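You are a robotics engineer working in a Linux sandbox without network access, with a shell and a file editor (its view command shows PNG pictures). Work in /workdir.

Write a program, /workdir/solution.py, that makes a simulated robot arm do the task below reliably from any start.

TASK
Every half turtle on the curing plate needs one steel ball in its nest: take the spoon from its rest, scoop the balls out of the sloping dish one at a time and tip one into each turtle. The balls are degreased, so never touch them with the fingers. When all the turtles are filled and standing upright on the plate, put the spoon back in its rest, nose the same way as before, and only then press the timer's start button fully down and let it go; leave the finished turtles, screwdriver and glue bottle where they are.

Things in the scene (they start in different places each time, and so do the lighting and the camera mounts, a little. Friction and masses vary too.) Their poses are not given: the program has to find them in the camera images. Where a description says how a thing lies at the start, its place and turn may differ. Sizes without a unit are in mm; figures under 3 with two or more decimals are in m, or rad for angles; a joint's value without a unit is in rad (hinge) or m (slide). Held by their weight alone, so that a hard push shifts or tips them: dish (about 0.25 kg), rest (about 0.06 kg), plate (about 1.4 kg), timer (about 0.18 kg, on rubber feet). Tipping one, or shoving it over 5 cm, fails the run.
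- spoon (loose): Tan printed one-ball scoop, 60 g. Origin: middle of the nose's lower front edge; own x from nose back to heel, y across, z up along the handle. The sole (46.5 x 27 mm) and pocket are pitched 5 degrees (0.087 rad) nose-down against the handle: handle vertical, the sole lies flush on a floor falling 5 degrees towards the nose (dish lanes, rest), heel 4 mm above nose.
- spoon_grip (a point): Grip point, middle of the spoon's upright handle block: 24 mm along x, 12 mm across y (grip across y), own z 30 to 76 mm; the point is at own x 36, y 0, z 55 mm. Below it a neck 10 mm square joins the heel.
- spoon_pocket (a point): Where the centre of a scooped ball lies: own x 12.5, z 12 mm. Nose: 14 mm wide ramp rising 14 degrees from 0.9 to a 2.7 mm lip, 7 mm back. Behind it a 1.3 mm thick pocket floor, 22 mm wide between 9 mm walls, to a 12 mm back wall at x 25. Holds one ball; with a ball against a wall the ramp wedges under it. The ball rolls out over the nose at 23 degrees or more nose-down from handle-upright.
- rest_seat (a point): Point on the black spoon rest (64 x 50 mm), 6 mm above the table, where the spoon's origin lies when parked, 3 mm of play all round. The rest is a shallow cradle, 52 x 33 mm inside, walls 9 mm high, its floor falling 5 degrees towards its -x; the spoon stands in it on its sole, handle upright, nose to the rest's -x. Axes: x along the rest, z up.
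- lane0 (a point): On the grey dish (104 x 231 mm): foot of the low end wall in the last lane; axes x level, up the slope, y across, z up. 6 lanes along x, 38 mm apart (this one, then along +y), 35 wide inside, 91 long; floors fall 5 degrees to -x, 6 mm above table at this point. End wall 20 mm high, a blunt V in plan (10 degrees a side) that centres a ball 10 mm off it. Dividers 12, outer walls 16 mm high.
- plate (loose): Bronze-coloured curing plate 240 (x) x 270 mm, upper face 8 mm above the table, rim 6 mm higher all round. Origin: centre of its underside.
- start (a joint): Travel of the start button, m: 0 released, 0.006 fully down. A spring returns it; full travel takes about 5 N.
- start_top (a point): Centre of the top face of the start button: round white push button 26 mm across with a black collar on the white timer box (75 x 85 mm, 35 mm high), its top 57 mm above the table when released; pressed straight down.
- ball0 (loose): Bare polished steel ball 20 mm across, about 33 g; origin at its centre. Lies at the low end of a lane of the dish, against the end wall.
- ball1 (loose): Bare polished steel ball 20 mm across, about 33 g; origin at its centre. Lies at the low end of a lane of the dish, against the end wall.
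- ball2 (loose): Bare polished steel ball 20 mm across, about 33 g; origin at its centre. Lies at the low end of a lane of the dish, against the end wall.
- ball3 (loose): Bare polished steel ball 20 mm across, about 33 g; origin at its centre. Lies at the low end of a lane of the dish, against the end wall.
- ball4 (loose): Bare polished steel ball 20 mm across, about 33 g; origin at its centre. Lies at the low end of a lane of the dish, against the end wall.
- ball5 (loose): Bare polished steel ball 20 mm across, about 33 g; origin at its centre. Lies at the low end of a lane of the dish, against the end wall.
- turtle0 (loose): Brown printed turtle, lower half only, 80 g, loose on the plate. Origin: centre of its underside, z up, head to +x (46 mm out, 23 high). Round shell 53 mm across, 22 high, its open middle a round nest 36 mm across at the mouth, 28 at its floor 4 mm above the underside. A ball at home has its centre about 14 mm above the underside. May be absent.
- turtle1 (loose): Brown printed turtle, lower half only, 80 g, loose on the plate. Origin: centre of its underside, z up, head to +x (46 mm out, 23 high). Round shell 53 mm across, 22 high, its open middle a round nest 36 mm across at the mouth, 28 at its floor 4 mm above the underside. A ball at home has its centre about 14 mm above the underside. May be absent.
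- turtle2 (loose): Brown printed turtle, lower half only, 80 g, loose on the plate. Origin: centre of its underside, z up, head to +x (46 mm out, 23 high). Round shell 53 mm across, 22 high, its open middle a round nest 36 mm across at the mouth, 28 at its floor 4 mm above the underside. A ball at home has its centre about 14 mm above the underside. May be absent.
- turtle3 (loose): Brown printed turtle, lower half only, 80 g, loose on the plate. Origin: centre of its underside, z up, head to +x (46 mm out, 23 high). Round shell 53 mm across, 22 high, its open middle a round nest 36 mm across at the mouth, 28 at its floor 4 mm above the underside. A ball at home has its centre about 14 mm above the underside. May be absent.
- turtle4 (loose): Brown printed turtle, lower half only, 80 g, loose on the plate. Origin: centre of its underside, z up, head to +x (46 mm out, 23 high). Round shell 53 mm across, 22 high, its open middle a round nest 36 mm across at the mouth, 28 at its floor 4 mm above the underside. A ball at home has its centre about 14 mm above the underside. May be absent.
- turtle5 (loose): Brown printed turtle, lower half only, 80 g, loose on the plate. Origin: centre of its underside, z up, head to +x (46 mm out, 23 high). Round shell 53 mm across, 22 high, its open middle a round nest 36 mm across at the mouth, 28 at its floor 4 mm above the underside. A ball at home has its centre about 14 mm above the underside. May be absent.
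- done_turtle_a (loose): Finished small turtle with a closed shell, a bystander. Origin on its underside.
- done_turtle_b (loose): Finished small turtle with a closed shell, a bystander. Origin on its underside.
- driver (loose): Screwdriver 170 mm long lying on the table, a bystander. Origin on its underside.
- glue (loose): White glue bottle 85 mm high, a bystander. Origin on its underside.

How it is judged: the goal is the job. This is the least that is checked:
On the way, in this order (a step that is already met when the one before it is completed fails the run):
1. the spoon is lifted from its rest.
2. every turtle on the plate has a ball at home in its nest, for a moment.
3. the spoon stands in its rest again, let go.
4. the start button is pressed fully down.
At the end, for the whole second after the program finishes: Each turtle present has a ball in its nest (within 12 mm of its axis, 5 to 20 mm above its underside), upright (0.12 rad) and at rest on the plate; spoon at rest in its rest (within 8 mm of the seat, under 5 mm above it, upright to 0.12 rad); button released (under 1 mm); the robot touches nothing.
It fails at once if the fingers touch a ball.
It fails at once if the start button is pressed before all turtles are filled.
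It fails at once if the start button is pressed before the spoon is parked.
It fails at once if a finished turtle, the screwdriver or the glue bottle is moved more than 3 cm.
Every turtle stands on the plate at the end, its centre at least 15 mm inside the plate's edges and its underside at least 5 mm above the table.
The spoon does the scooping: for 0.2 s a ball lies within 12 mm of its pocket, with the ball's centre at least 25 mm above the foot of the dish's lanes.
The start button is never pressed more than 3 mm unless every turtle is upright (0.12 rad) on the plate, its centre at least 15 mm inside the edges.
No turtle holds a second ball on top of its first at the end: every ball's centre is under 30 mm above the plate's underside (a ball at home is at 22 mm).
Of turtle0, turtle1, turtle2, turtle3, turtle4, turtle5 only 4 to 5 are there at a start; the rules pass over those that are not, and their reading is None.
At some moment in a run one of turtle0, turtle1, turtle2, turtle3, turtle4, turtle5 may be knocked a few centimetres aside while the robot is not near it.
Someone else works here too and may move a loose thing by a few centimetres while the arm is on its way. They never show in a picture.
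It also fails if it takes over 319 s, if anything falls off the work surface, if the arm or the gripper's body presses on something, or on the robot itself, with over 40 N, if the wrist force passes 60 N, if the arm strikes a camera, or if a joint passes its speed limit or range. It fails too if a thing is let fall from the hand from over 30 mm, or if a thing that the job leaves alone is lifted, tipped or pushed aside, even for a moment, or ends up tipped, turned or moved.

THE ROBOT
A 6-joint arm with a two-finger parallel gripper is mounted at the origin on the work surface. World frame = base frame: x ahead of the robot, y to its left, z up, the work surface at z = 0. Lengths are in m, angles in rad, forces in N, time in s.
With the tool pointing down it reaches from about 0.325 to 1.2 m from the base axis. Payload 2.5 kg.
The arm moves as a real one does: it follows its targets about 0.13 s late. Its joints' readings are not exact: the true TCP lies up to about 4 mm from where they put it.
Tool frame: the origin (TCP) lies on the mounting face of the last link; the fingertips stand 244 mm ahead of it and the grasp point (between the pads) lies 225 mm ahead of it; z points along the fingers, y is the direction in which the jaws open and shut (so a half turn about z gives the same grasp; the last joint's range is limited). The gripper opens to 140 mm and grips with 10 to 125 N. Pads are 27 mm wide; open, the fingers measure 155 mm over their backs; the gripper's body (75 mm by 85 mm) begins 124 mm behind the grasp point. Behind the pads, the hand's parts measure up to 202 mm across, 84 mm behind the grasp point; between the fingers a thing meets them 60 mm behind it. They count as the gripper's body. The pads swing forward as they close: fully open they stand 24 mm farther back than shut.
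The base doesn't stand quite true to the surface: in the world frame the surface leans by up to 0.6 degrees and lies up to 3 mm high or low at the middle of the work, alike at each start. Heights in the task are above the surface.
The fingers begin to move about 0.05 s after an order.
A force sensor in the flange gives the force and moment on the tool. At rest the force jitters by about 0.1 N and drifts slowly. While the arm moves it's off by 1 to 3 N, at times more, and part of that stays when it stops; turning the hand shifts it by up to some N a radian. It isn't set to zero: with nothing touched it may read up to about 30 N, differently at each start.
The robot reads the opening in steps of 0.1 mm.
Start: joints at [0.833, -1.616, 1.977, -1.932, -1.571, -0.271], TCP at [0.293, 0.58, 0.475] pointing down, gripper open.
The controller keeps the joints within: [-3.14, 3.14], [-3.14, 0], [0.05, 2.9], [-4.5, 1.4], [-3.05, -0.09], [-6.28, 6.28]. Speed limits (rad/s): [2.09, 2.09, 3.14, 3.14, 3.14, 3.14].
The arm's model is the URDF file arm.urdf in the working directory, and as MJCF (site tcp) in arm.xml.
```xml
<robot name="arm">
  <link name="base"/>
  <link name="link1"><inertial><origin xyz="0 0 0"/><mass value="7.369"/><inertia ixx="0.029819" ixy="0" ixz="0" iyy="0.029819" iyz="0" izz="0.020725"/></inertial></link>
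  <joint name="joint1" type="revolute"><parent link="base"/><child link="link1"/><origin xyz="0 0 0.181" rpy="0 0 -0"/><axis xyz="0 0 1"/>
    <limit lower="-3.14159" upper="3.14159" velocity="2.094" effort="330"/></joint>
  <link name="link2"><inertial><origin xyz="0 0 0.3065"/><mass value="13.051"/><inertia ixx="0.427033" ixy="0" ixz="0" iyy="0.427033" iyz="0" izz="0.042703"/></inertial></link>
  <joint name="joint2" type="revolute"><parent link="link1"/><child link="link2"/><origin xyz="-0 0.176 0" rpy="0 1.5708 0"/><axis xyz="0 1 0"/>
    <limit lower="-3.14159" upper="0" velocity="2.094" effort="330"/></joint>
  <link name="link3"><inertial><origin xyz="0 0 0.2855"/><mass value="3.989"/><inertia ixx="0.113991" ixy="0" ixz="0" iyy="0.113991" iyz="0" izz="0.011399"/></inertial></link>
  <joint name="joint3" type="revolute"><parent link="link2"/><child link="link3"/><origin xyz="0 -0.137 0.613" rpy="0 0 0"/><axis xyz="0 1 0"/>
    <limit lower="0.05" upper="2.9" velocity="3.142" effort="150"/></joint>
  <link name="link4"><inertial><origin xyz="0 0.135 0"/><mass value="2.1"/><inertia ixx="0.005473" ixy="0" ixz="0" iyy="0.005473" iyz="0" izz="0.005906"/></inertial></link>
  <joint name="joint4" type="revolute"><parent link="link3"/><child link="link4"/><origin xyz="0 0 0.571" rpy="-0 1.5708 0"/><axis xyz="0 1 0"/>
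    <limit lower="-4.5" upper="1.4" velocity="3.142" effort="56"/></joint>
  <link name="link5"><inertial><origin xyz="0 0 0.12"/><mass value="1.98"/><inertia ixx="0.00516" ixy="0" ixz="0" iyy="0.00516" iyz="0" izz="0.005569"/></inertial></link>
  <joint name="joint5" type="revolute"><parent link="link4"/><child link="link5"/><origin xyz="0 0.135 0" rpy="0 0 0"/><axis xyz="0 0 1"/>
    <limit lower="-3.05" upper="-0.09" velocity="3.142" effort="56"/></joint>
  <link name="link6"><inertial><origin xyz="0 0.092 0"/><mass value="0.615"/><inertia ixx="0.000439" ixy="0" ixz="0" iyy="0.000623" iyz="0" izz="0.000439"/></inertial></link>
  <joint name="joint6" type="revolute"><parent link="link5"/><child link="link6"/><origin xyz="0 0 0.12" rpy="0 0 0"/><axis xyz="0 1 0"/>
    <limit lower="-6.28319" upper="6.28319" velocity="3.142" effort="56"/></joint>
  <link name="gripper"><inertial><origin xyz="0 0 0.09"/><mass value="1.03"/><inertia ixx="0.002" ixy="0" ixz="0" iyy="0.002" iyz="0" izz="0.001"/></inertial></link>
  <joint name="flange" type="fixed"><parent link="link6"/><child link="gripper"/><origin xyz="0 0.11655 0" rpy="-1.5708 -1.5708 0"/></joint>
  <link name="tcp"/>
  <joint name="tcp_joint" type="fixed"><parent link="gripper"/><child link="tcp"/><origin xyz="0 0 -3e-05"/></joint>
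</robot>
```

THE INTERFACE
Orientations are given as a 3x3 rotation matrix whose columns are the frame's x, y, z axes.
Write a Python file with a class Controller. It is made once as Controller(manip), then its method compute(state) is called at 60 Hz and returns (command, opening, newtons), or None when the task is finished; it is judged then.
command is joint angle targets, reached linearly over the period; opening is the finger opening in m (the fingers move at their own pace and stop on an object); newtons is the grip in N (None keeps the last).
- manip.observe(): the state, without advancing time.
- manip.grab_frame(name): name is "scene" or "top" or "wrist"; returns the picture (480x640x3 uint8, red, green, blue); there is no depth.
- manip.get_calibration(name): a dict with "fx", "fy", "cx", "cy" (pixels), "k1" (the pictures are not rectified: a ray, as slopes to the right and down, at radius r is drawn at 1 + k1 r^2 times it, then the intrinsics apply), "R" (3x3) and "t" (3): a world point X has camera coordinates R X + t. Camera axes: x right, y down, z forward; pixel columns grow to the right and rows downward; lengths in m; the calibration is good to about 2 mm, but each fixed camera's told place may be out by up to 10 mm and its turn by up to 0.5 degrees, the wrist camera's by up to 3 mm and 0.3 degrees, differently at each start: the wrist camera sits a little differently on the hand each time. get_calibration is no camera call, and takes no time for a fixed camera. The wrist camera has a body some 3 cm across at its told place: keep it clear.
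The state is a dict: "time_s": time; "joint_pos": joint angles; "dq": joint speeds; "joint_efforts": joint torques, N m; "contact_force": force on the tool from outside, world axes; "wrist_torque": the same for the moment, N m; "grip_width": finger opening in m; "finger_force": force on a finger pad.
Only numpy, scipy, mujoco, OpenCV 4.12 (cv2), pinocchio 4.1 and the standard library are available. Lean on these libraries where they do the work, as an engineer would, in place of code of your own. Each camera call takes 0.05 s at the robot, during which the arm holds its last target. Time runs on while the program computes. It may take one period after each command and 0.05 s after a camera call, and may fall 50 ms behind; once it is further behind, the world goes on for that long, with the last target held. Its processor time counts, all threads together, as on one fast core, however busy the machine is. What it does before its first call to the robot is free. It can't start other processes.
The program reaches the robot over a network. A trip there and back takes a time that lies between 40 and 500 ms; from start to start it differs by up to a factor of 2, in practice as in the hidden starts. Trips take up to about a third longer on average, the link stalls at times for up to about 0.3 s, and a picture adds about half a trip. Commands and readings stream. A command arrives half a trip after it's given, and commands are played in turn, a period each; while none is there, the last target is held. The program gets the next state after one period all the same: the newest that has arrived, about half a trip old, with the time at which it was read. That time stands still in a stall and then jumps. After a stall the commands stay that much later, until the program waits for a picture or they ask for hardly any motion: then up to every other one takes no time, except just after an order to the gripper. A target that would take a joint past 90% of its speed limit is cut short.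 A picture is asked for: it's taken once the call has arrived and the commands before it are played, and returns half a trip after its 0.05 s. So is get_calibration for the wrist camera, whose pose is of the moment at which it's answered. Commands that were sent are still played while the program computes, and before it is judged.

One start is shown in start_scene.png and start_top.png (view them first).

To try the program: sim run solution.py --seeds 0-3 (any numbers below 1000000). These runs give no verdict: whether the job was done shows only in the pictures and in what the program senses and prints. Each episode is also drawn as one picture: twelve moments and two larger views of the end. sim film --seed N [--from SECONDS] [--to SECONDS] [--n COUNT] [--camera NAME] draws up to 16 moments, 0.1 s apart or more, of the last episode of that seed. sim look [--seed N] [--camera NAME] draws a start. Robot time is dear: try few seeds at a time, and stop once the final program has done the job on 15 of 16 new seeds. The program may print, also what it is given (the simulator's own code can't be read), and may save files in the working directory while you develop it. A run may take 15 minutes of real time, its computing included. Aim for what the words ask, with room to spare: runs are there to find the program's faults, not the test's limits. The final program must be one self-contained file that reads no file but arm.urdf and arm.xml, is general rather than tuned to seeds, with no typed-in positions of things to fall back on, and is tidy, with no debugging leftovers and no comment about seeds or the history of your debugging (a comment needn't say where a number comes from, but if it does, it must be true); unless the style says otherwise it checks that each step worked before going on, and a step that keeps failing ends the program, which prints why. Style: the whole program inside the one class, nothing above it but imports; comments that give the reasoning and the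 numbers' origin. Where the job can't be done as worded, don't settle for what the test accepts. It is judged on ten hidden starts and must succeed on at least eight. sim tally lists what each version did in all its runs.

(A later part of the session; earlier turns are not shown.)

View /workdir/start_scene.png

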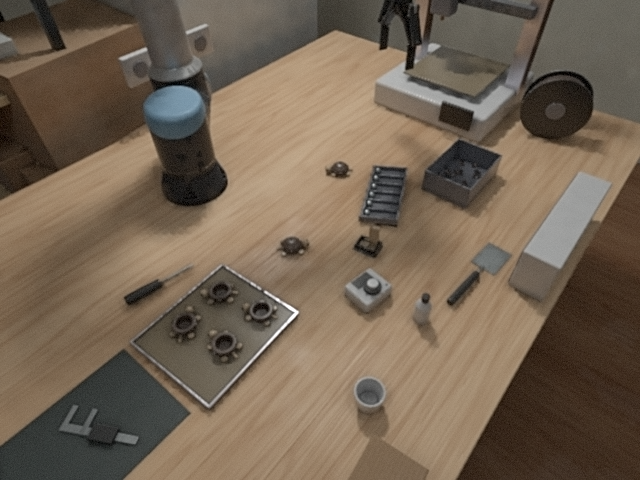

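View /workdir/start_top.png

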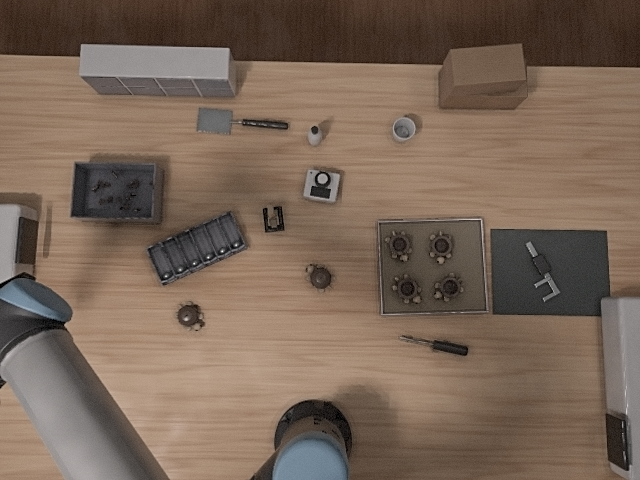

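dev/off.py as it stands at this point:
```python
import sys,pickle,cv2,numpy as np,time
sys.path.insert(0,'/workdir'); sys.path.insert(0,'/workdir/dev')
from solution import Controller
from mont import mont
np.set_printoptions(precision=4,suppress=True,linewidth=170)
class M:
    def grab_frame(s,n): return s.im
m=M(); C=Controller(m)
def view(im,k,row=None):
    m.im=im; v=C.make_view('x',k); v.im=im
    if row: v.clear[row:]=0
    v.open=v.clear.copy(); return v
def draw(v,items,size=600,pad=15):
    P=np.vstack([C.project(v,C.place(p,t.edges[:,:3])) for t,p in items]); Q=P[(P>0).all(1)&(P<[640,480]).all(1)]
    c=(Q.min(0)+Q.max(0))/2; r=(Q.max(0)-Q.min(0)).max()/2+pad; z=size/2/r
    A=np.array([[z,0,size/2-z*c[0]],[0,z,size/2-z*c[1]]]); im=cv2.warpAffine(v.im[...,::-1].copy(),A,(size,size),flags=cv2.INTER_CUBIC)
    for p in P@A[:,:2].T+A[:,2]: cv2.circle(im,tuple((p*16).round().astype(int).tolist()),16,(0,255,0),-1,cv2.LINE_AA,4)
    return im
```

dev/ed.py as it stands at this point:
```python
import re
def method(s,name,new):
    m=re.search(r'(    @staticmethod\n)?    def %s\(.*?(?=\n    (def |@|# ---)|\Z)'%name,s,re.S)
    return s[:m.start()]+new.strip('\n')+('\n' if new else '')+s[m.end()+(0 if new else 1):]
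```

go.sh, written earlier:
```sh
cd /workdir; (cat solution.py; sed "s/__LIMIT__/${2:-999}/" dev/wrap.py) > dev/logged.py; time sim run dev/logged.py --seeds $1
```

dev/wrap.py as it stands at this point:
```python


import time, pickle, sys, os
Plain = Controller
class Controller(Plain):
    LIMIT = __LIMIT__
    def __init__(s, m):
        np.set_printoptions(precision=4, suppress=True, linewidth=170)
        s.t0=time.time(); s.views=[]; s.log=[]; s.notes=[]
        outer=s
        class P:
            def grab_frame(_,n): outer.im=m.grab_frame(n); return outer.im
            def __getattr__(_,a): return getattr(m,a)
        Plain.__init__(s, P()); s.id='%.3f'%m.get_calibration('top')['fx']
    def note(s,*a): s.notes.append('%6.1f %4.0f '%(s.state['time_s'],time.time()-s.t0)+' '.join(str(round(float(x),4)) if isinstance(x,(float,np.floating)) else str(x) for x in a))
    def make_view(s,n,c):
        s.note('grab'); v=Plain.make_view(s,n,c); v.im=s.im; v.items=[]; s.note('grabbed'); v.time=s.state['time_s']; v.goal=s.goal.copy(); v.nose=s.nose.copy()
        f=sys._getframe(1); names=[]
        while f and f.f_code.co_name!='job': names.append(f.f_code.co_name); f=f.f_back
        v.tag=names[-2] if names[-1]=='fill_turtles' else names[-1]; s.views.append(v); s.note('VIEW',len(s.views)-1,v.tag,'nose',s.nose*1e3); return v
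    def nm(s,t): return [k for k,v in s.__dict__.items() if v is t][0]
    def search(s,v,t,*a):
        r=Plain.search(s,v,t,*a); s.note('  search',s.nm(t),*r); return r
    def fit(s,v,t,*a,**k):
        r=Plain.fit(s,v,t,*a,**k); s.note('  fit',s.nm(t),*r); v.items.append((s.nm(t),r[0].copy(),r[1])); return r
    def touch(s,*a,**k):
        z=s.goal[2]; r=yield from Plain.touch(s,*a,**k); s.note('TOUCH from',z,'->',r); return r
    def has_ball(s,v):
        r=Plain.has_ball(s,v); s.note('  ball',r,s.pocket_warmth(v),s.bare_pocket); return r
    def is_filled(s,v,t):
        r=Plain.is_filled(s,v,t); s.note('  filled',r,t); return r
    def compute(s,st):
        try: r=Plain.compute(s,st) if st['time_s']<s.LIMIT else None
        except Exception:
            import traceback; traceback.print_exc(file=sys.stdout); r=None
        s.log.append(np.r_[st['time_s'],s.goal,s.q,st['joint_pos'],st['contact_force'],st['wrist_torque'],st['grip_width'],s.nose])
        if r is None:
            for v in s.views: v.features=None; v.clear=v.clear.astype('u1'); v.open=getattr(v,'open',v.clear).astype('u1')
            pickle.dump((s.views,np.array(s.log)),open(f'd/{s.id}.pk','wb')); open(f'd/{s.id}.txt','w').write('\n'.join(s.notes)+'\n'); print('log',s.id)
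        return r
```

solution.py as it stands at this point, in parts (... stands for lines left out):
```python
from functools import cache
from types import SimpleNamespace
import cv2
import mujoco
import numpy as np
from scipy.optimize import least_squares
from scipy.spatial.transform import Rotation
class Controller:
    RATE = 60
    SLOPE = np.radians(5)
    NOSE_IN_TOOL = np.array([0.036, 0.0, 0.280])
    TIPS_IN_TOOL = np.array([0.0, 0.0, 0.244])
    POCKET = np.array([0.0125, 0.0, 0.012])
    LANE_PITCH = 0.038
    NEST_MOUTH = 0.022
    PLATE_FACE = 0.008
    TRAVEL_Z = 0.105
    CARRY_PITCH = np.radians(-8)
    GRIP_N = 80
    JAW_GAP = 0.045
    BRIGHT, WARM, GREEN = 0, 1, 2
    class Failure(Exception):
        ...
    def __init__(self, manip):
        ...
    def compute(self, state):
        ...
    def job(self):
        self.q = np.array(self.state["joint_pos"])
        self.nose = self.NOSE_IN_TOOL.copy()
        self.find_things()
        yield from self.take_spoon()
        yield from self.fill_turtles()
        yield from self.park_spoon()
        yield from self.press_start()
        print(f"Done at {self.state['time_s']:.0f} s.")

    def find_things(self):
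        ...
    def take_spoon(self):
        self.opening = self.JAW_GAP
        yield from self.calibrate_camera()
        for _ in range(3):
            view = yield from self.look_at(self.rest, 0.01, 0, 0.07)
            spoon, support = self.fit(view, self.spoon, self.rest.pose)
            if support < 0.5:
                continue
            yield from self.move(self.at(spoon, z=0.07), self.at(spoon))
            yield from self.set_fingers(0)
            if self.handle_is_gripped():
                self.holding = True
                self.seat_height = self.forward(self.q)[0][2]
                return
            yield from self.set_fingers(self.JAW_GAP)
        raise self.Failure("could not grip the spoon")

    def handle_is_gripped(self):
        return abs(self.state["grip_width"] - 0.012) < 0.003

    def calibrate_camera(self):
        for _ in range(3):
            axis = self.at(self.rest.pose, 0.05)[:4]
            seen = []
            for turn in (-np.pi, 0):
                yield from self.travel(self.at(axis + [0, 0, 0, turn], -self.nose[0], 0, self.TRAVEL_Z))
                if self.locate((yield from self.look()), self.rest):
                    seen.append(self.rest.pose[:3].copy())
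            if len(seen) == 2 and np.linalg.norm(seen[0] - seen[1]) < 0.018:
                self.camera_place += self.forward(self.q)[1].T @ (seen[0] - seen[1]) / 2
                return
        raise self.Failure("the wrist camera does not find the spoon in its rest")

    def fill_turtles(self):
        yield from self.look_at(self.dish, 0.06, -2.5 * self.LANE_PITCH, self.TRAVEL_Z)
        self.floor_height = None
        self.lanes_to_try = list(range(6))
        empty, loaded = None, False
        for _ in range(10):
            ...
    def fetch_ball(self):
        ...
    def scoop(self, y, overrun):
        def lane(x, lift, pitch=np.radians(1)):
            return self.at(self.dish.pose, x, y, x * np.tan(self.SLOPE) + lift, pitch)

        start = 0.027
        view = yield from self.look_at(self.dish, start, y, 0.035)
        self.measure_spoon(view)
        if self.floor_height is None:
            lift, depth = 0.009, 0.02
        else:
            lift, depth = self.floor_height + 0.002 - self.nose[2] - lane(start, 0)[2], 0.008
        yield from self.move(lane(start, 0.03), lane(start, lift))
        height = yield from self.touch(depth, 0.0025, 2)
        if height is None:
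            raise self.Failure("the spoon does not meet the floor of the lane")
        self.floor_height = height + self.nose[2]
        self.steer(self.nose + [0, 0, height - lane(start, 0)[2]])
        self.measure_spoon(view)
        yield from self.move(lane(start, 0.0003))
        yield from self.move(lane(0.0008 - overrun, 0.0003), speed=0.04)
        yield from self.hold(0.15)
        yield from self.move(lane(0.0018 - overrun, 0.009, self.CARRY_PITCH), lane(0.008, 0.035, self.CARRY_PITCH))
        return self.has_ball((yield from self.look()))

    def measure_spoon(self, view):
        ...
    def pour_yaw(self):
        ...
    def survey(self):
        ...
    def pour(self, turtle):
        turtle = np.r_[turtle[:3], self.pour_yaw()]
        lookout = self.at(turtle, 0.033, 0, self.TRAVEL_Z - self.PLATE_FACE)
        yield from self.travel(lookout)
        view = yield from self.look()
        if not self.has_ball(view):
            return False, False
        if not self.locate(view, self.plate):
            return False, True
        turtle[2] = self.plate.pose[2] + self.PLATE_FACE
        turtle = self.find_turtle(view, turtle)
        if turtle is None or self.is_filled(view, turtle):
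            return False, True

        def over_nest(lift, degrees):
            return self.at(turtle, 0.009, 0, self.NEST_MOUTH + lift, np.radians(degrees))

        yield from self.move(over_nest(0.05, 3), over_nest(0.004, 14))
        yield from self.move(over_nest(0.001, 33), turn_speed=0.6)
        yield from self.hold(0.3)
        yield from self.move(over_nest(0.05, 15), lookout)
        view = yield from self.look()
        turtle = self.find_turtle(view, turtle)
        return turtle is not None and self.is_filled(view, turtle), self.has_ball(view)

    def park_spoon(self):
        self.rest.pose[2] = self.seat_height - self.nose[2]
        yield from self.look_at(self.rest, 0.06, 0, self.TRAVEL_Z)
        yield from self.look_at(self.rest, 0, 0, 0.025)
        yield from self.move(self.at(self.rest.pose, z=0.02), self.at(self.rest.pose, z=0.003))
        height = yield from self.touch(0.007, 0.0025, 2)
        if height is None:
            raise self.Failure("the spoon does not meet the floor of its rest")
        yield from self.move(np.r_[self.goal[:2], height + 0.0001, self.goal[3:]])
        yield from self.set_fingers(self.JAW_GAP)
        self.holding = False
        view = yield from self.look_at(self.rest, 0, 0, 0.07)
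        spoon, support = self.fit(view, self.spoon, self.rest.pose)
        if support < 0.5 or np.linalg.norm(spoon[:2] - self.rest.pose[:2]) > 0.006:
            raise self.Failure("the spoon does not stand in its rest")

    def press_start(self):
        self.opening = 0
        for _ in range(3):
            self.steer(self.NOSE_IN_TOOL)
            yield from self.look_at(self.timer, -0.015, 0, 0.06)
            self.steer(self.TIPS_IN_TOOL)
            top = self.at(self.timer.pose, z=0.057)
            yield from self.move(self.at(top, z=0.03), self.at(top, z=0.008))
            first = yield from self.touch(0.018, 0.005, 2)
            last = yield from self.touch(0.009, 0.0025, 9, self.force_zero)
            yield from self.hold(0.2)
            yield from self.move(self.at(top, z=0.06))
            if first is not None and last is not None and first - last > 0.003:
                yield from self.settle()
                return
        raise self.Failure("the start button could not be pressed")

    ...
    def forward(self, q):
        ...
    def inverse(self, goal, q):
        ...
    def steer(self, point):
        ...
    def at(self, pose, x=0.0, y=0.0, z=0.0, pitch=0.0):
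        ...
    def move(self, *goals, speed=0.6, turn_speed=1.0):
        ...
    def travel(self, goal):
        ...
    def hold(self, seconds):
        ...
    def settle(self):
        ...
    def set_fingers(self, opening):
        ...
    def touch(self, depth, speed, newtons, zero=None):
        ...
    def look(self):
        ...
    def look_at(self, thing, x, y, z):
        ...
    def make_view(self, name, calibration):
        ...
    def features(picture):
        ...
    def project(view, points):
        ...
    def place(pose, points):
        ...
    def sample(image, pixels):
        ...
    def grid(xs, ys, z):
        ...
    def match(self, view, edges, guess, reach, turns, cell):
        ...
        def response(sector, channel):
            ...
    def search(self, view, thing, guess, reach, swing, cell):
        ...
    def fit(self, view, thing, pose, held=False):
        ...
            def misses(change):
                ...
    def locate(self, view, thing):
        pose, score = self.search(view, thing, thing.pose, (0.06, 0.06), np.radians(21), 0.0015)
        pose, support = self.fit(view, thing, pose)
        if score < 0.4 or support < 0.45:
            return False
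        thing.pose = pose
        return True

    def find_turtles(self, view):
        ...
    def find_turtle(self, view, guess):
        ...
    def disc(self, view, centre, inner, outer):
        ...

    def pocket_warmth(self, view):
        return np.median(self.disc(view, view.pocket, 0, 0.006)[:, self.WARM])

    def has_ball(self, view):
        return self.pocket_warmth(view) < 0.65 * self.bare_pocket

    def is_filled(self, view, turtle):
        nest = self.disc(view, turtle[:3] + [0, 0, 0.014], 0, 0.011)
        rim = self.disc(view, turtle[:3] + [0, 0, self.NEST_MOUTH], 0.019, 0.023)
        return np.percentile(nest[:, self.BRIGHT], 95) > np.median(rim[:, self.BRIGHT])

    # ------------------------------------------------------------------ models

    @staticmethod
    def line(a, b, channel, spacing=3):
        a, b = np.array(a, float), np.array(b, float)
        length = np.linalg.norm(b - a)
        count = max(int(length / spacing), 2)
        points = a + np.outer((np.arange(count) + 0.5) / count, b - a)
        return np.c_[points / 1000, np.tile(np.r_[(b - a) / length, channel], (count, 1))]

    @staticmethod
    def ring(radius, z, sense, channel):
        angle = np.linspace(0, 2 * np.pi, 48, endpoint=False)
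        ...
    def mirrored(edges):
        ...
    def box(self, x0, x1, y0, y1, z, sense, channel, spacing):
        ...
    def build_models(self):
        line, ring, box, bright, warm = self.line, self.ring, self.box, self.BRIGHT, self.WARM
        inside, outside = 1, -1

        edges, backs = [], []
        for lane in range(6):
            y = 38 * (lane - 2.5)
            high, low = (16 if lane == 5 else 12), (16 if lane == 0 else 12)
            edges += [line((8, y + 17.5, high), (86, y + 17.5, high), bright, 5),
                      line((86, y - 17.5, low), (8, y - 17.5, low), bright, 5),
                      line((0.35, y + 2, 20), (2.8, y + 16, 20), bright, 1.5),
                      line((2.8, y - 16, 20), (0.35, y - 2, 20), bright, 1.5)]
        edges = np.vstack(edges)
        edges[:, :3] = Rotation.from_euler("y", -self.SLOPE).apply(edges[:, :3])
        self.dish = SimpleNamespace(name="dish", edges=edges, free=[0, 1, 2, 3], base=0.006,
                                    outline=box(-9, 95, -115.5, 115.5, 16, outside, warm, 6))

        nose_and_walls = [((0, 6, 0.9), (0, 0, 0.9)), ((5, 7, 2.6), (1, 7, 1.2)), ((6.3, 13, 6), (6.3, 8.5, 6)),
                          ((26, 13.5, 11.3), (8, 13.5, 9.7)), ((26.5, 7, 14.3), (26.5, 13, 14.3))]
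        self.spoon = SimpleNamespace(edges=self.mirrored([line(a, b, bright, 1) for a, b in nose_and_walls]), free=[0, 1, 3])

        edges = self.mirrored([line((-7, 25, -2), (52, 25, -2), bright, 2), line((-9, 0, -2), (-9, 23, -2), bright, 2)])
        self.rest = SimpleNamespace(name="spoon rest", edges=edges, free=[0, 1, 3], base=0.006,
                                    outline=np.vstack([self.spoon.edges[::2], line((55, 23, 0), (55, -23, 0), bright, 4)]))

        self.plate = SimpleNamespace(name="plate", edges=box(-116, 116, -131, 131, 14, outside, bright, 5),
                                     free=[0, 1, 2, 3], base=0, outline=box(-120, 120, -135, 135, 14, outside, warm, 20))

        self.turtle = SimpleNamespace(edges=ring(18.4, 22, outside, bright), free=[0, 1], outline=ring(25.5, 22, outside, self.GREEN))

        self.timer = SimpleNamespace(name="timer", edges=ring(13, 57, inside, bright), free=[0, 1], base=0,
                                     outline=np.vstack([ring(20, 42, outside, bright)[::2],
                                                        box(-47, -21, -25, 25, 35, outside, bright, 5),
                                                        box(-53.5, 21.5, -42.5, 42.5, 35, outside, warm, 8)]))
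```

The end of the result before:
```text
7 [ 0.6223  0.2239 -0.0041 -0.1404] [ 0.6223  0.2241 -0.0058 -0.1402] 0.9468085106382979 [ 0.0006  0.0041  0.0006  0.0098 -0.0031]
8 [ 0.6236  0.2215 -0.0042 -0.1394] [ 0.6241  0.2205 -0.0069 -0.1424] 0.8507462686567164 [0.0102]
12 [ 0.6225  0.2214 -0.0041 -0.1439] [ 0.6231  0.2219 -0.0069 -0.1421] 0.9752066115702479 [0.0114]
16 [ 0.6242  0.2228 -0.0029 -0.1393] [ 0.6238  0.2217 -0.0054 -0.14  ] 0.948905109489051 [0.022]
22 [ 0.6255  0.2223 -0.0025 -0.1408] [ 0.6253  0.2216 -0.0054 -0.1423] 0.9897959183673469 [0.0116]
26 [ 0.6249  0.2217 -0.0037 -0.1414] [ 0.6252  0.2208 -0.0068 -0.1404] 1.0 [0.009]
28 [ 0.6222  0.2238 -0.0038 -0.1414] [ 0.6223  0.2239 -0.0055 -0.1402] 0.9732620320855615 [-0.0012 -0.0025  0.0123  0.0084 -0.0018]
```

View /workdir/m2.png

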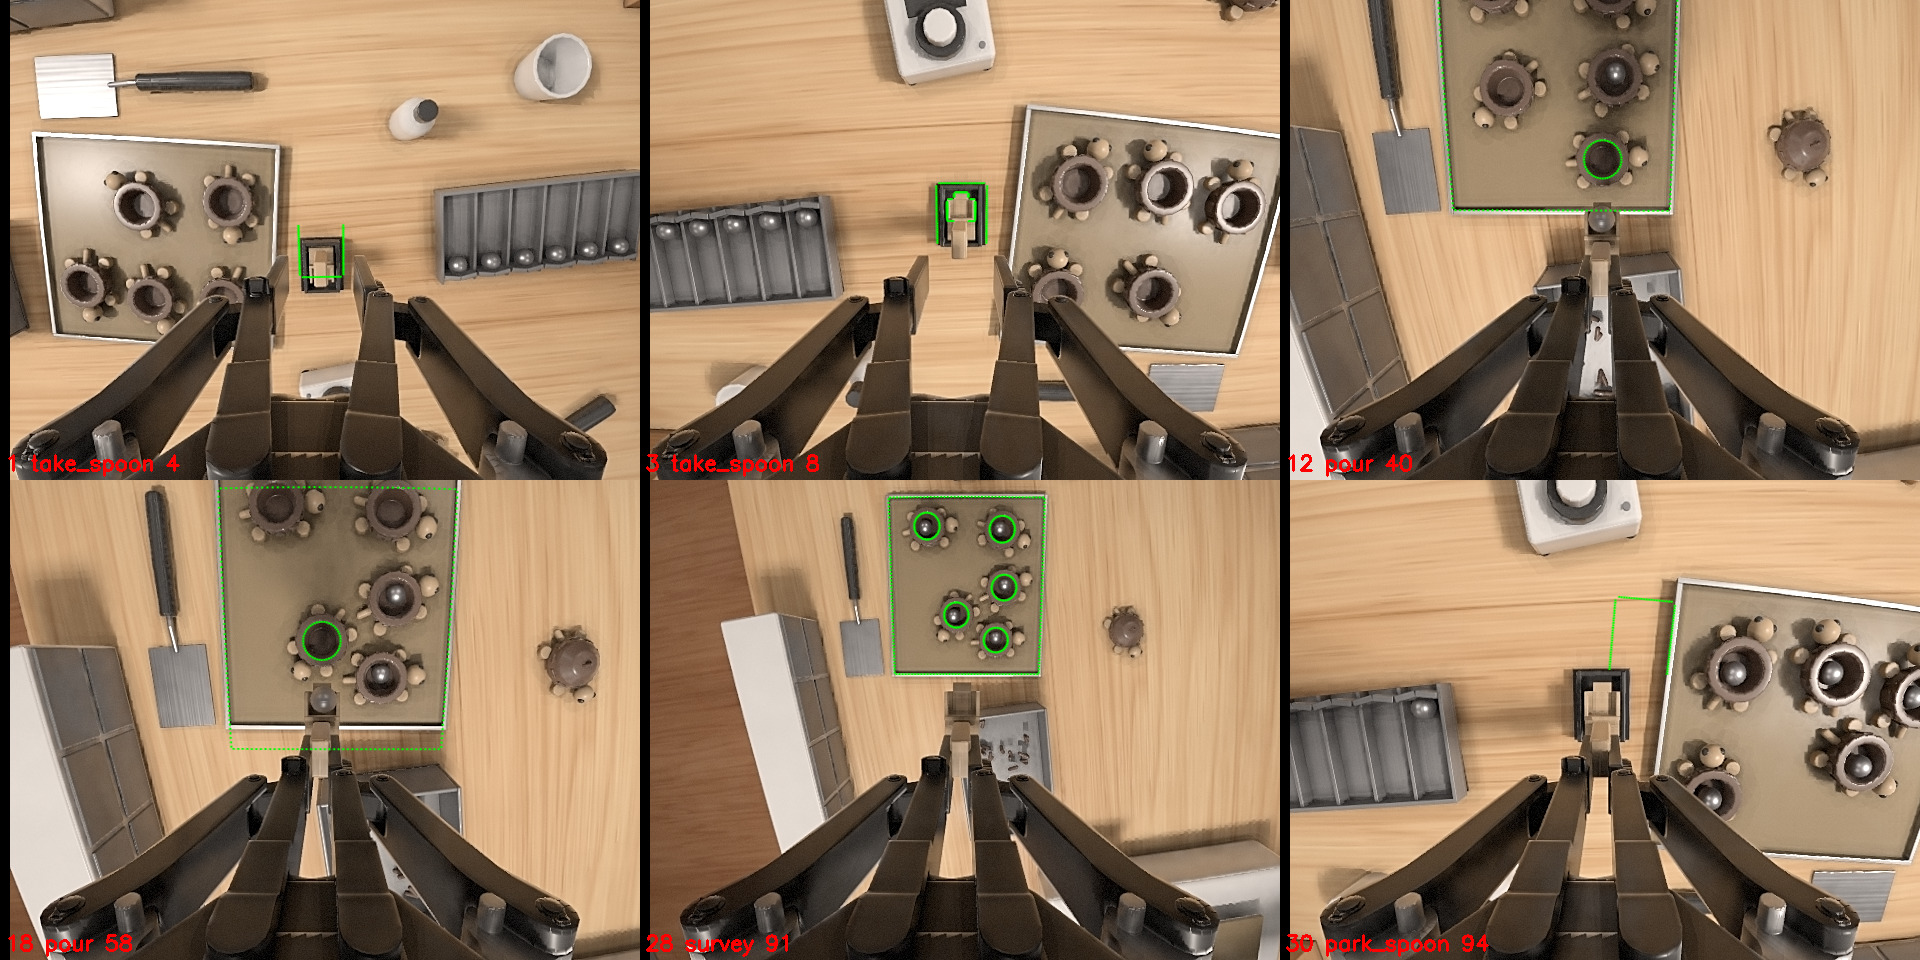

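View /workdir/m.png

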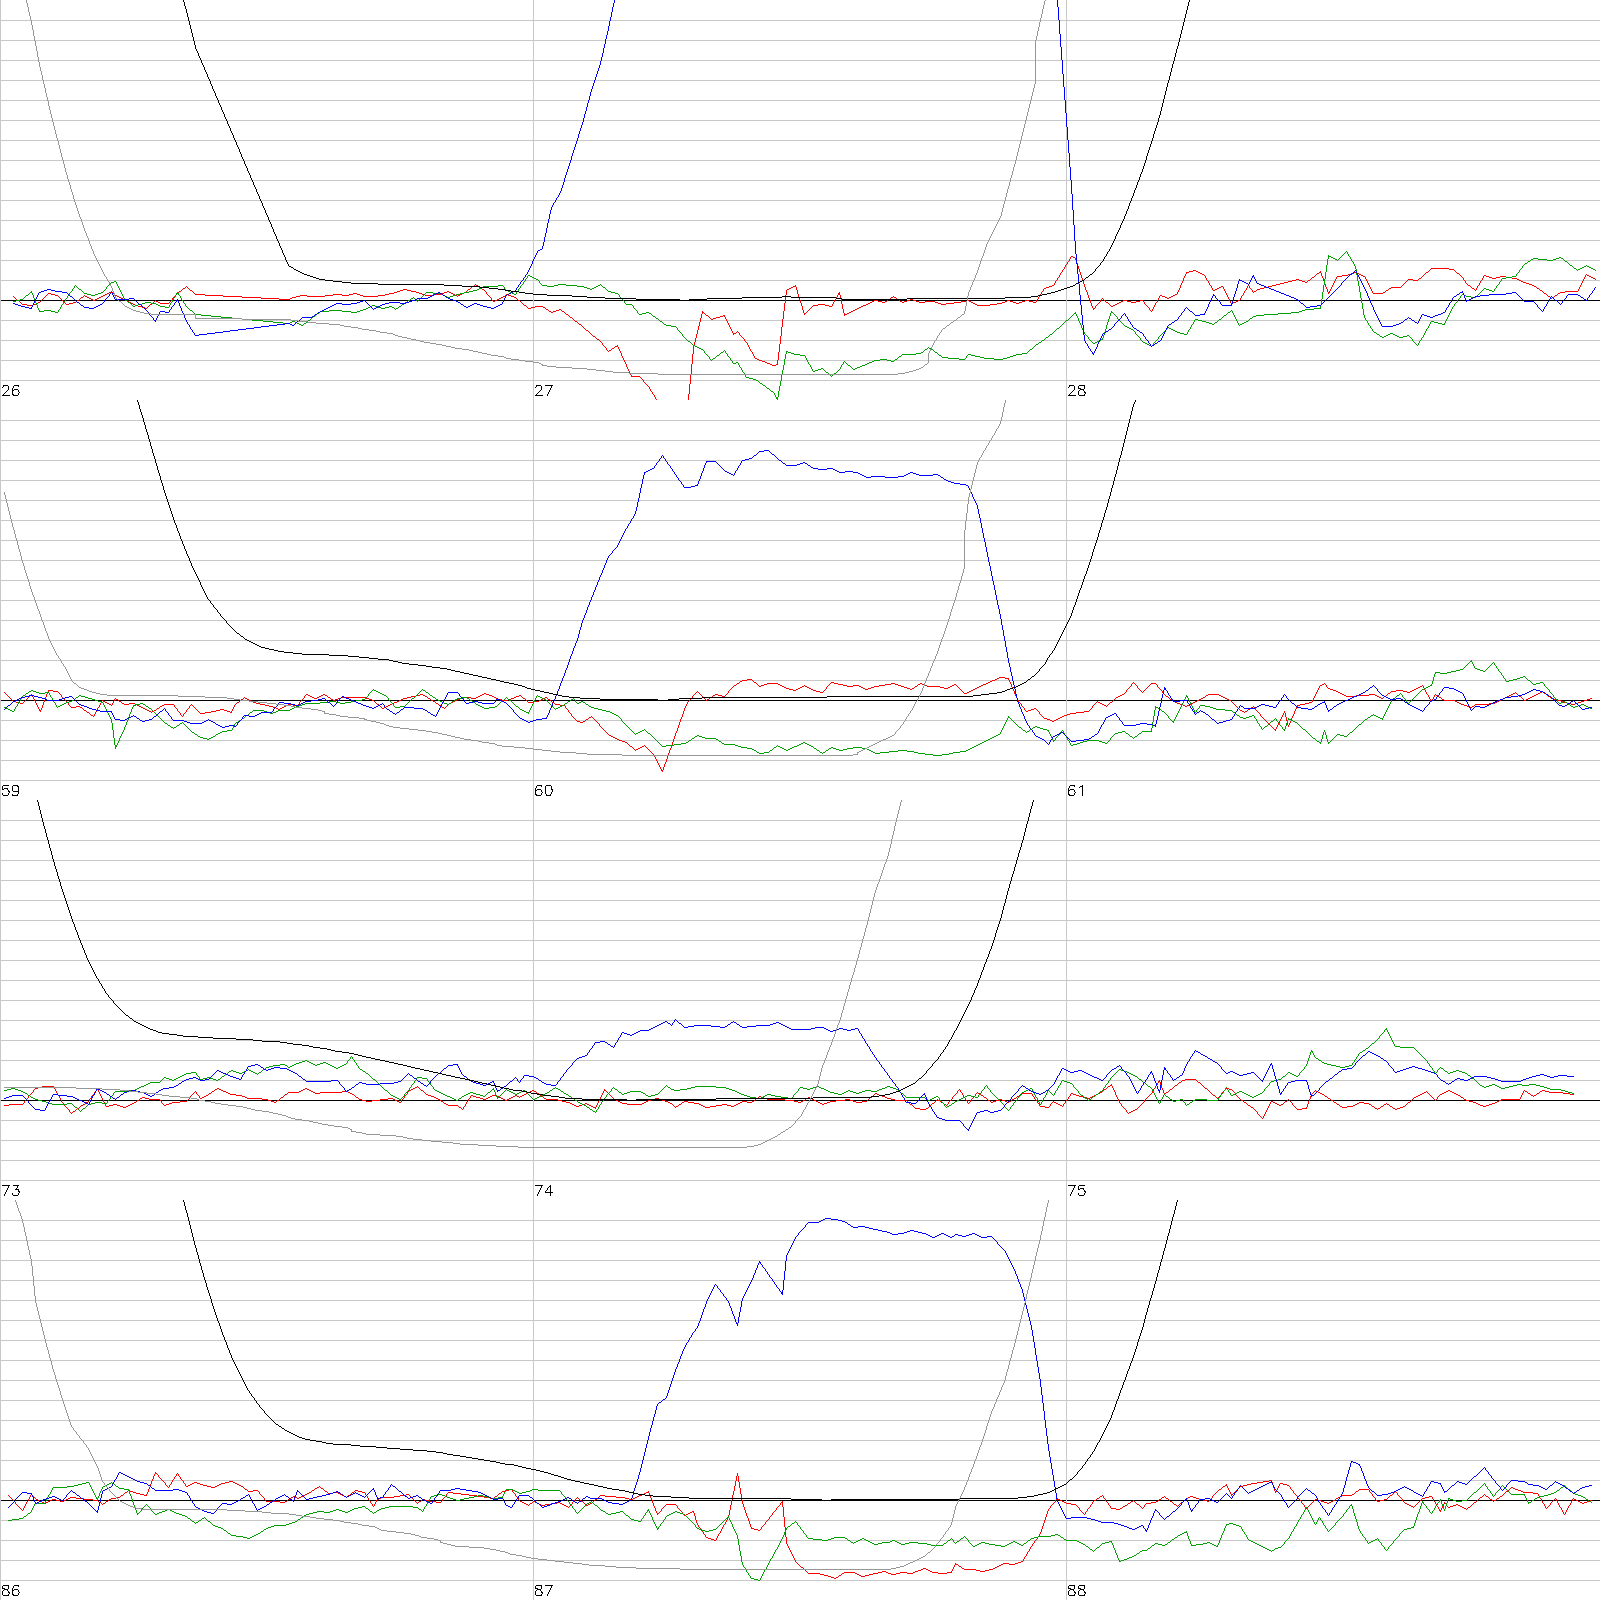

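```bash
cd /workdir; cp d/505.999.pk d/s2a.pk; cat > dev/t4.py <<'E'
from off import *
V,L=pickle.load(open('d/s2a.pk','rb'))
def prep(v): v.features=cv2.GaussianBlur(C.features(v.im),(0,0),.7); v.clear=v.clear.astype('f4'); v.open=v.open.astype('f4'); return v
out=[]
for i in (1,2,3,7,8,9,13,17,19,27,28,29,30,31):
    v=prep(V[i]); C.plate.pose=np.array([.6223,.2239,-.004,-.14])
    for t in C.find_turtles(v):
        F=v.features
        G=C.grid(np.linspace(-.03,.03,150),np.linspace(-.03,.03,150),.014); px=C.project(v,t[:3]+G)
        im=C.sample(v.im[...,::-1].copy(),px)
        nest=C.disc(v,t[:3]+[0,0,.014],0,.011); rim=C.disc(v,t[:3]+[0,0,.022],.020,.023)
        P=C.sample(F,px)[...,0]; dog=cv2.GaussianBlur(P,(0,0),5)-cv2.GaussianBlur(P,(0,0),15); r=np.hypot(G[...,0],G[...,1])
        txt=['%d b%.2f r%.2f d%.2f'%(i,np.percentile(nest[:,0],95),np.median(rim[:,0]),dog[r<.011].max()),'w%.2f r%.2f'%(np.percentile(nest[:,1],25),np.median(rim[:,1]))]
        for k,x in enumerate(txt): cv2.putText(im,x,(2,12+k*132),0,.4,(0,255,0))
        out.append(im)
mont(out,'m.png',10)
E
python dev/t4.py
```

View /workdir/m.png

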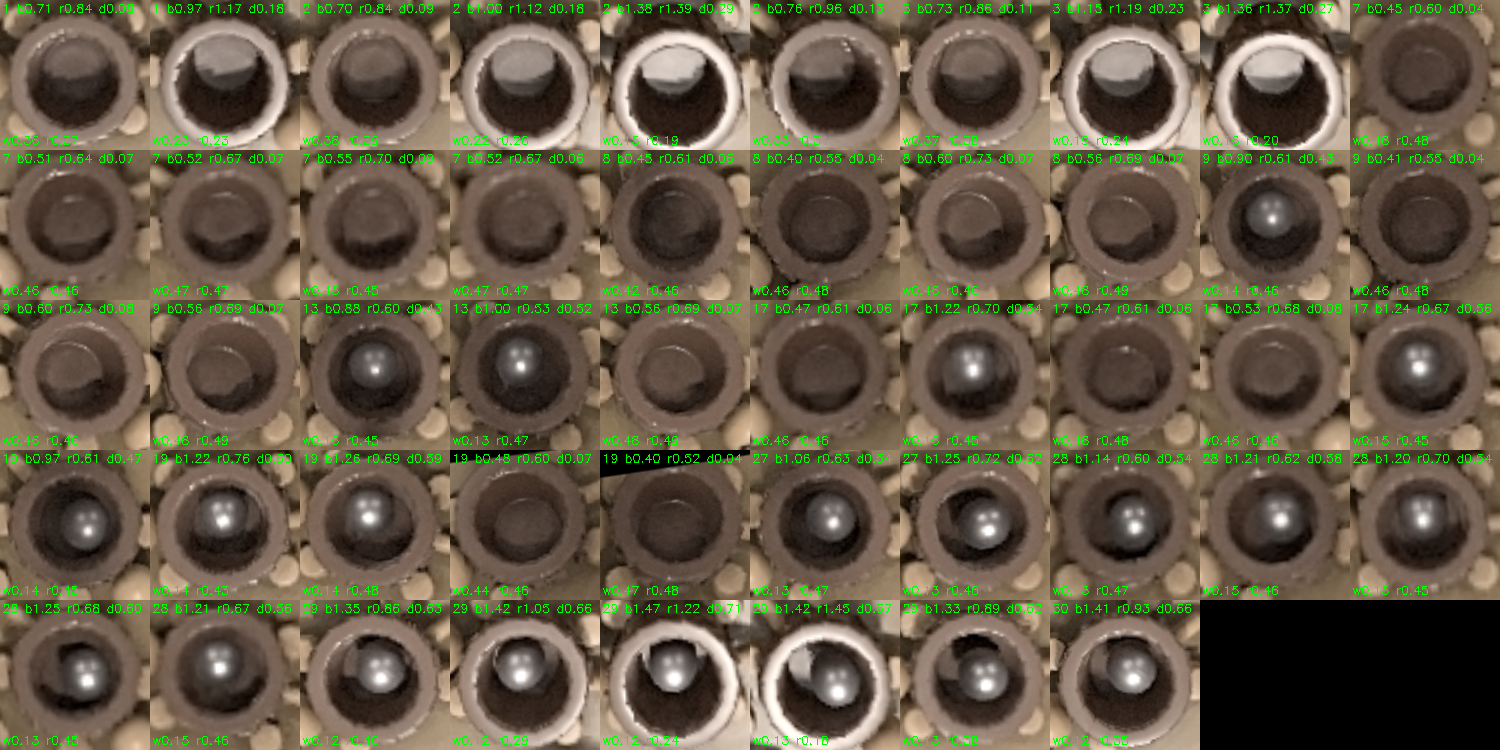

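```bash
cd /workdir; python - <<'E'
import sys; sys.path.insert(0,'dev')
from ed import method
s=open('solution.py').read()
def rep(a,b):
    global s
    assert a in s,a
    s=s.replace(a,b)
s=method(s,'calibrate_camera','''
    def calibrate_camera(self):
        for _ in range(3):
            seen = []
            for turn in (-np.pi, 0):
                middle = self.at(self.rest.pose, 0.023)[:4] + [0, 0, 0, turn]
                yield from self.travel(self.at(middle, 0.03, 0, self.TRAVEL_Z))
                if self.locate((yield from self.look()), self.rest):
                    seen.append(self.rest.pose[:2].copy())
            if len(seen) == 2 and np.linalg.norm(seen[0] - seen[1]) < 0.016:
                self.camera_place += self.forward(self.q)[1].T @ np.r_[seen[0] - seen[1], 0] / 2
                return
        raise self.Failure("the wrist camera does not find the spoon in its rest")
''')
s=method(s,'park_spoon','''
    def park_spoon(self):
        for _ in range(3):
            yield from self.look_at(self.rest, 0.06, 0, self.TRAVEL_Z)
            seat = np.r_[self.rest.pose[:2], self.seat_height - self.nose[2], self.rest.pose[3]]
            yield from self.move(self.at(seat, z=self.TRAVEL_Z), self.at(seat, z=0.012))
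            if (yield from self.touch(0.009, 0.006, 3)) is None:
                height = yield from self.touch(0.007, 0.0025, 2.5, self.force_zero)
                if height is not None:
                    break
            yield from self.move(self.at(seat, z=self.TRAVEL_Z))
        else:
            raise self.Failure("the spoon does not go down into its rest")
        yield from self.move(np.r_[self.goal[:2], height + 0.0001, self.goal[3:]])
        yield from self.set_fingers(self.JAW_GAP)
        self.holding = False
        yield from self.move(self.at(seat, z=0.07))
        view = yield from self.look_at(self.rest, 0.01, 0, 0.07)
        spoon, support = self.fit(view, self.spoon, self.rest.pose)
        if support < 0.5 or np.linalg.norm(spoon[:2] - self.rest.pose[:2]) > 0.006:
            raise self.Failure("the spoon does not stand in its rest")
''')
s=method(s,'is_filled','''
    def is_filled(self, view, turtle):
        steps = np.arange(-24, 25) * 0.001
        points = self.grid(steps, steps, 0)
        radius = np.linalg.norm(points, axis=2)
        plan = self.sample(view.features, self.project(view, turtle[:3] + [0, 0, 0.014] + points))
        rim = np.median(self.disc(view, turtle[:3] + [0, 0, self.NEST_MOUTH], 0.020, 0.023), axis=0)
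        spot = cv2.GaussianBlur(plan, (0, 0), 2) - cv2.GaussianBlur(plan, (0, 0), 6)
        highlight = spot[radius < 0.011, self.BRIGHT].max() / rim[self.BRIGHT]
        greyness = rim[self.WARM] - np.percentile(plan[radius < 0.011, self.WARM], 25)
        self.cues = highlight, greyness
        return highlight > 0.33 or greyness > 0.15
''')
rep('''        if not self.locate(view, self.plate):
            return False, True
        turtle[2] = self.plate.pose[2] + self.PLATE_FACE
''','''        plate, support = self.fit(view, self.plate, self.plate.pose)
        if support < 0.6:
            return False, True
        turtle[2] = plate[2] + self.PLATE_FACE
''')
rep("self.at(turtle, 0.009, 0,","self.at(turtle, 0.011, 0,")
rep("over_nest(0.004, 14)","over_nest(0.007, 14)")
rep("over_nest(0.001, 33)","over_nest(0.004, 33)")
rep("0.0008 - overrun","0.001 - overrun"); rep("0.0018 - overrun","0.002 - overrun")
rep("self.look_at(self.timer, -0.015, 0, 0.06)","self.look_at(self.timer, 0, 0, 0.075)")
rep("score < 0.4 or support < 0.45","score < 0.5 or support < 0.65")
rep('name="spoon rest", edges=edges, free=[0, 1, 3]','name="spoon rest", edges=edges, free=[0, 1, 2, 3]')
rep("""self.at(top, z=0.03), self.at(top, z=0.008))""","""self.at(top, z=0.05), self.at(top, z=0.009))""")
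open('solution.py','w').write(s)
w=open('dev/wrap.py').read()
w=w.replace("s.id='%.3f'%m.get_calibration('top')['fx']","s.id='%04d'%(abs(m.get_calibration('top')['t'].sum())*1e6%1e4)").replace("s.note('grab'); ","").replace("s.note('grabbed'); ","").replace("s.note('  filled',r,t)","s.note('  filled',r,t,*s.cues)")
open('dev/wrap.py','w').write(w)
E
cat > dev/t5.py <<'E'
from off import *
def prep(v): v.features=cv2.GaussianBlur(C.features(v.im),(0,0),.7); v.clear=v.clear.astype('f4'); v.open=v.open.astype('f4'); return v
V,L=pickle.load(open('d/s2a.pk','rb'))
for i in (2,3,29):
    v=prep(V[i]); p=v.items[0][1]; q,su=C.fit(v,C.rest,p); print(q,su,C.fit(v,C.spoon,q))
S,L=pickle.load(open('d/p1.pk','rb')); D={s['tag']:s for s in S}
for t in ('sp','sp180','sp90','sp_hi'):
    v=view(D[t]['im'],D[t]['k'],275); C.rest.pose=np.array([.6,.08,.006,0]); C.locate(v,C.rest); print(C.rest.pose,C.fit(v,C.spoon,C.rest.pose))
E
python dev/t5.py
```

```text
[ 0.5709  0.0307 -0.0041 -0.0501] 1.0 (array([ 0.5708,  0.031 , -0.0041, -0.0645]), np.float64(0.9210526315789473))
[ 0.5772  0.0287 -0.0036 -0.0514] 1.0 (array([ 0.5772,  0.029 , -0.0036, -0.0635]), np.float64(0.868421052631579))
[ 0.5766  0.0296 -0.0038 -0.0525] 1.0 (array([ 0.5773,  0.0293, -0.0038, -0.0528]), np.float64(0.3815789473684211))
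[ 0.6053  0.085   0.001  -0.1079] (array([ 0.6062,  0.0849,  0.001 , -0.1081]), np.float64(0.8289473684210527))
[ 0.5995  0.0881  0.0013 -0.1066] (array([ 0.6006,  0.0879,  0.0013, -0.1111]), np.float64(0.9210526315789473))
[ 0.6017  0.0844  0.0026 -0.106 ] (array([ 0.6037,  0.0834,  0.0026, -0.091 ]), np.float64(0.7236842105263158))
[ 0.6055  0.0855  0.0012 -0.1096] (array([ 0.6061,  0.0854,  0.0012, -0.1133]), np.float64(0.881578947368421))
```

```bash
cd /workdir; sed -i 's/line((-7, 25, -2), (52, 25, -2), bright, 2), line((-9, 0, -2), (-9, 23, -2), bright, 2)/line((-7, 24.6, -2), (52, 24.6, -2), bright, 2), line((-8.6, 0, -2), (-8.6, 23, -2), bright, 2)/' solution.py; rm d/505*; bash dev/go.sh 3-4; for f in d/*.txt; do echo $f; head -22 $f; tail -22 $f; done
```

```text
seed 3: ran (103.46 s, 0.79 s of it while the program computed)
  peaks (forces smoothed over 0.04 s; joint_speed as a share of its limit): {'wrist_N': 23.23, 'joint_speed': 0.72}; upsets: ['turtle5 knocked at 30.3 s']
  printed:
    Done at 102 s.
    log 9350
seed 4: ran (88.99 s, 1.92 s of it while the program computed)
  peaks (forces smoothed over 0.04 s; joint_speed as a share of its limit): {'wrist_N': 17.64, 'joint_speed': 0.67}
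  printed:
    Stopped at 88 s: the spoon does not go down into its rest
    log 9331
seed 3 drawn, picture: /workdir/pics/film_6_3.png
seed 4 drawn, picture: /workdir/pics/film_6_4.png
2 run
d/9331.txt
   0.0    6 VIEW 0 find_things nose [ 36.   0. 280.]
   0.0    8   search dish [ 0.589 -0.246  0.006  0.061] 0.8052
   0.0    8   search rest [ 0.634  -0.063   0.006  -0.0765] 0.8807
   0.0    9   search plate [ 0.571   0.204   0.     -0.1034] 0.9167
   0.0    9   search timer [ 0.463  -0.063   0.     -0.2053] 0.9433
   4.9   25 VIEW 1 take_spoon nose [ 36.   0. 280.]
   4.9   25   search rest [ 0.6445 -0.0615  0.006  -0.0765] 0.9449
   4.9   25   fit rest [ 0.6477 -0.0621  0.004  -0.0444] 0.9
   8.2   37 VIEW 2 take_spoon nose [ 36.   0. 280.]
   8.2   37   search rest [ 0.6447 -0.0606  0.004  -0.0444] 0.9591
   8.2   37   fit rest [ 0.6483 -0.0602  0.0045 -0.0522] 0.925
   9.4   41 VIEW 3 take_spoon nose [ 36.   0. 280.]
   9.4   41   search rest [ 0.6438 -0.0617  0.0045 -0.0139] 0.9281
   9.4   41   fit rest [ 0.644  -0.0616  0.0042 -0.0461] 1.0
   9.4   41   fit spoon [ 0.644  -0.0616  0.0042 -0.0507] 0.8947
  13.1   57 VIEW 4 look_at nose [ 36.   0. 280.]
  13.1   57   search dish [ 0.6025 -0.2475  0.006   0.061 ] 0.7509
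  13.1   57   fit dish [ 0.6027 -0.2463  0.0015  0.0646] 1.0
  14.4   61 VIEW 5 fetch_ball nose [ 36.   0. 280.]
  14.4   62   search dish [ 0.6012 -0.2478  0.0015  0.0646] 0.5995
  14.4   62   fit dish [ 0.6023 -0.2469  0.0018  0.0652] 1.0
  14.4   62   fit spoon [ 0.6349 -0.3398  0.0365  0.0673] 1.0
  74.4  340   search plate [ 0.5773  0.2128 -0.0069 -0.0988] 1.0
  74.4  340   fit plate [ 0.5771  0.2128 -0.0067 -0.0992] 1.0
  74.4  340   fit turtle [0.6138 0.2028 0.0013 0.    ] 0.9583
  74.4  340   fit turtle [0.6394 0.2818 0.0013 0.    ] 1.0
  74.4  340   fit turtle [0.5275 0.284  0.0013 0.    ] 0.9375
  74.4  340   fit turtle [0.5151 0.1387 0.0013 0.    ] 0.9792
  74.4  340   filled True [0.6138 0.2028 0.0013 0.    ] 0.6532 0.2621
  74.4  340   filled True [0.6394 0.2818 0.0013 0.    ] 0.6876 0.2834
  74.4  340   filled True [0.5275 0.284  0.0013 0.    ] 0.7402 0.2871
  74.4  340   filled True [0.5151 0.1387 0.0013 0.    ] 0.654 0.2324
  76.7  351 VIEW 23 park_spoon nose [ 36.6591  -0.4478 283.7419]
  76.7  351   search rest [ 0.6455 -0.0631  0.0042 -0.0078] 0.8255
  76.7  351   fit rest [ 0.6482 -0.0614  0.0038 -0.0483] 0.925
  79.0  360 TOUCH from 0.0124 -> 0.0102
  80.6  369 VIEW 24 park_spoon nose [ 36.6591  -0.4478 283.7419]
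  80.6  369   search rest [ 0.6467 -0.0629  0.0038 -0.0101] 0.8322
  80.6  369   fit rest [ 0.6491 -0.0614  0.0036 -0.054 ] 0.925
  83.0  378 TOUCH from 0.0124 -> 0.0102
  84.5  387 VIEW 25 park_spoon nose [ 36.6591  -0.4478 283.7419]
  84.5  387   search rest [ 0.6476 -0.0629  0.0036 -0.0157] 0.8369
  84.5  387   fit rest [ 0.6501 -0.0618  0.0035 -0.0514] 0.9125
  86.9  396 TOUCH from 0.0124 -> 0.0101
d/9350.txt
   0.0    7 VIEW 0 find_things nose [ 36.   0. 280.]
   0.0    8   search dish [0.496  0.171  0.006  0.1524] 0.8331
   0.0    9   search rest [ 0.448  -0.108   0.006  -0.0765] 0.8766
   0.0    9   search plate [ 0.484 -0.309  0.     0.   ] 0.9384
   0.0   10   search timer [ 0.685  -0.012   0.      0.1368] 0.9501
   3.9   22 VIEW 1 take_spoon nose [ 36.   0. 280.]
   3.9   22   search rest [ 0.448  -0.099   0.006  -0.0765] 0.9147
   3.9   22   fit rest [ 0.4482 -0.0996  0.0078 -0.0789] 0.875
   7.4   37 VIEW 2 take_spoon nose [ 36.   0. 280.]
   7.4   37   search rest [ 0.4482 -0.0981  0.0078 -0.0789] 0.8901
   7.4   37   fit rest [ 0.4451 -0.0974  0.0079 -0.0882] 0.975
   8.8   41 VIEW 3 take_spoon nose [ 36.   0. 280.]
   8.8   41   search rest [ 0.4511 -0.0989  0.0079 -0.0882] 0.9257
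   8.8   41   fit rest [ 0.4509 -0.0996  0.0067 -0.0812] 1.0
   8.8   41   fit spoon [ 0.4516 -0.0996  0.0067 -0.0844] 1.0
  12.7   58 VIEW 4 look_at nose [ 36.   0. 280.]
  12.7   58   search dish [0.4975 0.1815 0.006  0.1677] 0.9171
  12.7   58   fit dish [0.4972 0.1824 0.0065 0.1465] 0.9321
  14.1   66 VIEW 5 fetch_ball nose [ 36.   0. 280.]
  14.1   66   search dish [0.4957 0.1809 0.0065 0.1465] 0.5937
  14.1   66   fit dish [0.4972 0.1816 0.0065 0.1531] 0.8838
  14.1   66   fit spoon [0.5372 0.092  0.0415 0.1509] 0.8966
  77.5  379   filled True [ 0.4549 -0.3614  0.0072  0.    ] 0.844 0.2542
  77.5  379   filled True [ 0.4304 -0.237   0.0072  0.    ] 0.8882 0.2347
  77.5  379   filled True [ 0.542  -0.3033  0.0072  0.    ] 0.8557 0.2486
  77.5  379   filled True [ 0.5354 -0.2061  0.0072  0.    ] 0.8529 0.215
  79.7  390 VIEW 23 park_spoon nose [ 36.9556  -0.3504 282.0218]
  79.7  390   search rest [ 0.4494 -0.0981  0.0067 -0.1194] 0.8062
  79.7  390   fit rest [ 0.4467 -0.0986  0.0074 -0.0804] 0.9875
  82.5  402 TOUCH from 0.0167 -> 0.0131
  84.2  412 VIEW 24 park_spoon nose [ 36.9556  -0.3504 282.0218]
  84.2  412   search rest [ 0.4512 -0.0986  0.0074 -0.0804] 0.7902
  84.2  412   fit rest [ 0.4479 -0.0986  0.008  -0.0858] 0.925
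  88.0  427 TOUCH from 0.0167 -> None
  89.5  434 TOUCH from 0.0076 -> 0.005
  92.1  445 VIEW 25 park_spoon nose [ 36.9556  -0.3504 282.0218]
  92.1  445   search rest [ 0.4494 -0.0986  0.008  -0.0858] 0.9114
  92.1  445   fit rest [ 0.4506 -0.0993  0.0062 -0.0875] 0.9875
  92.1  445   fit spoon [ 0.4484 -0.0983  0.0062 -0.0902] 0.9605
  94.5  454 VIEW 26 press_start nose [ 36.   0. 280.]
  94.5  454   search timer [ 0.6895 -0.003   0.      0.1368] 0.9563
  94.5  454   fit timer [ 0.6867 -0.0026  0.      0.1368] 0.7083
  98.9  471 TOUCH from 0.066 -> 0.0539
 100.7  476 TOUCH from 0.0519 -> 0.049

real	8m16.740s
user	0m0.077s
sys	0m0.028s
```

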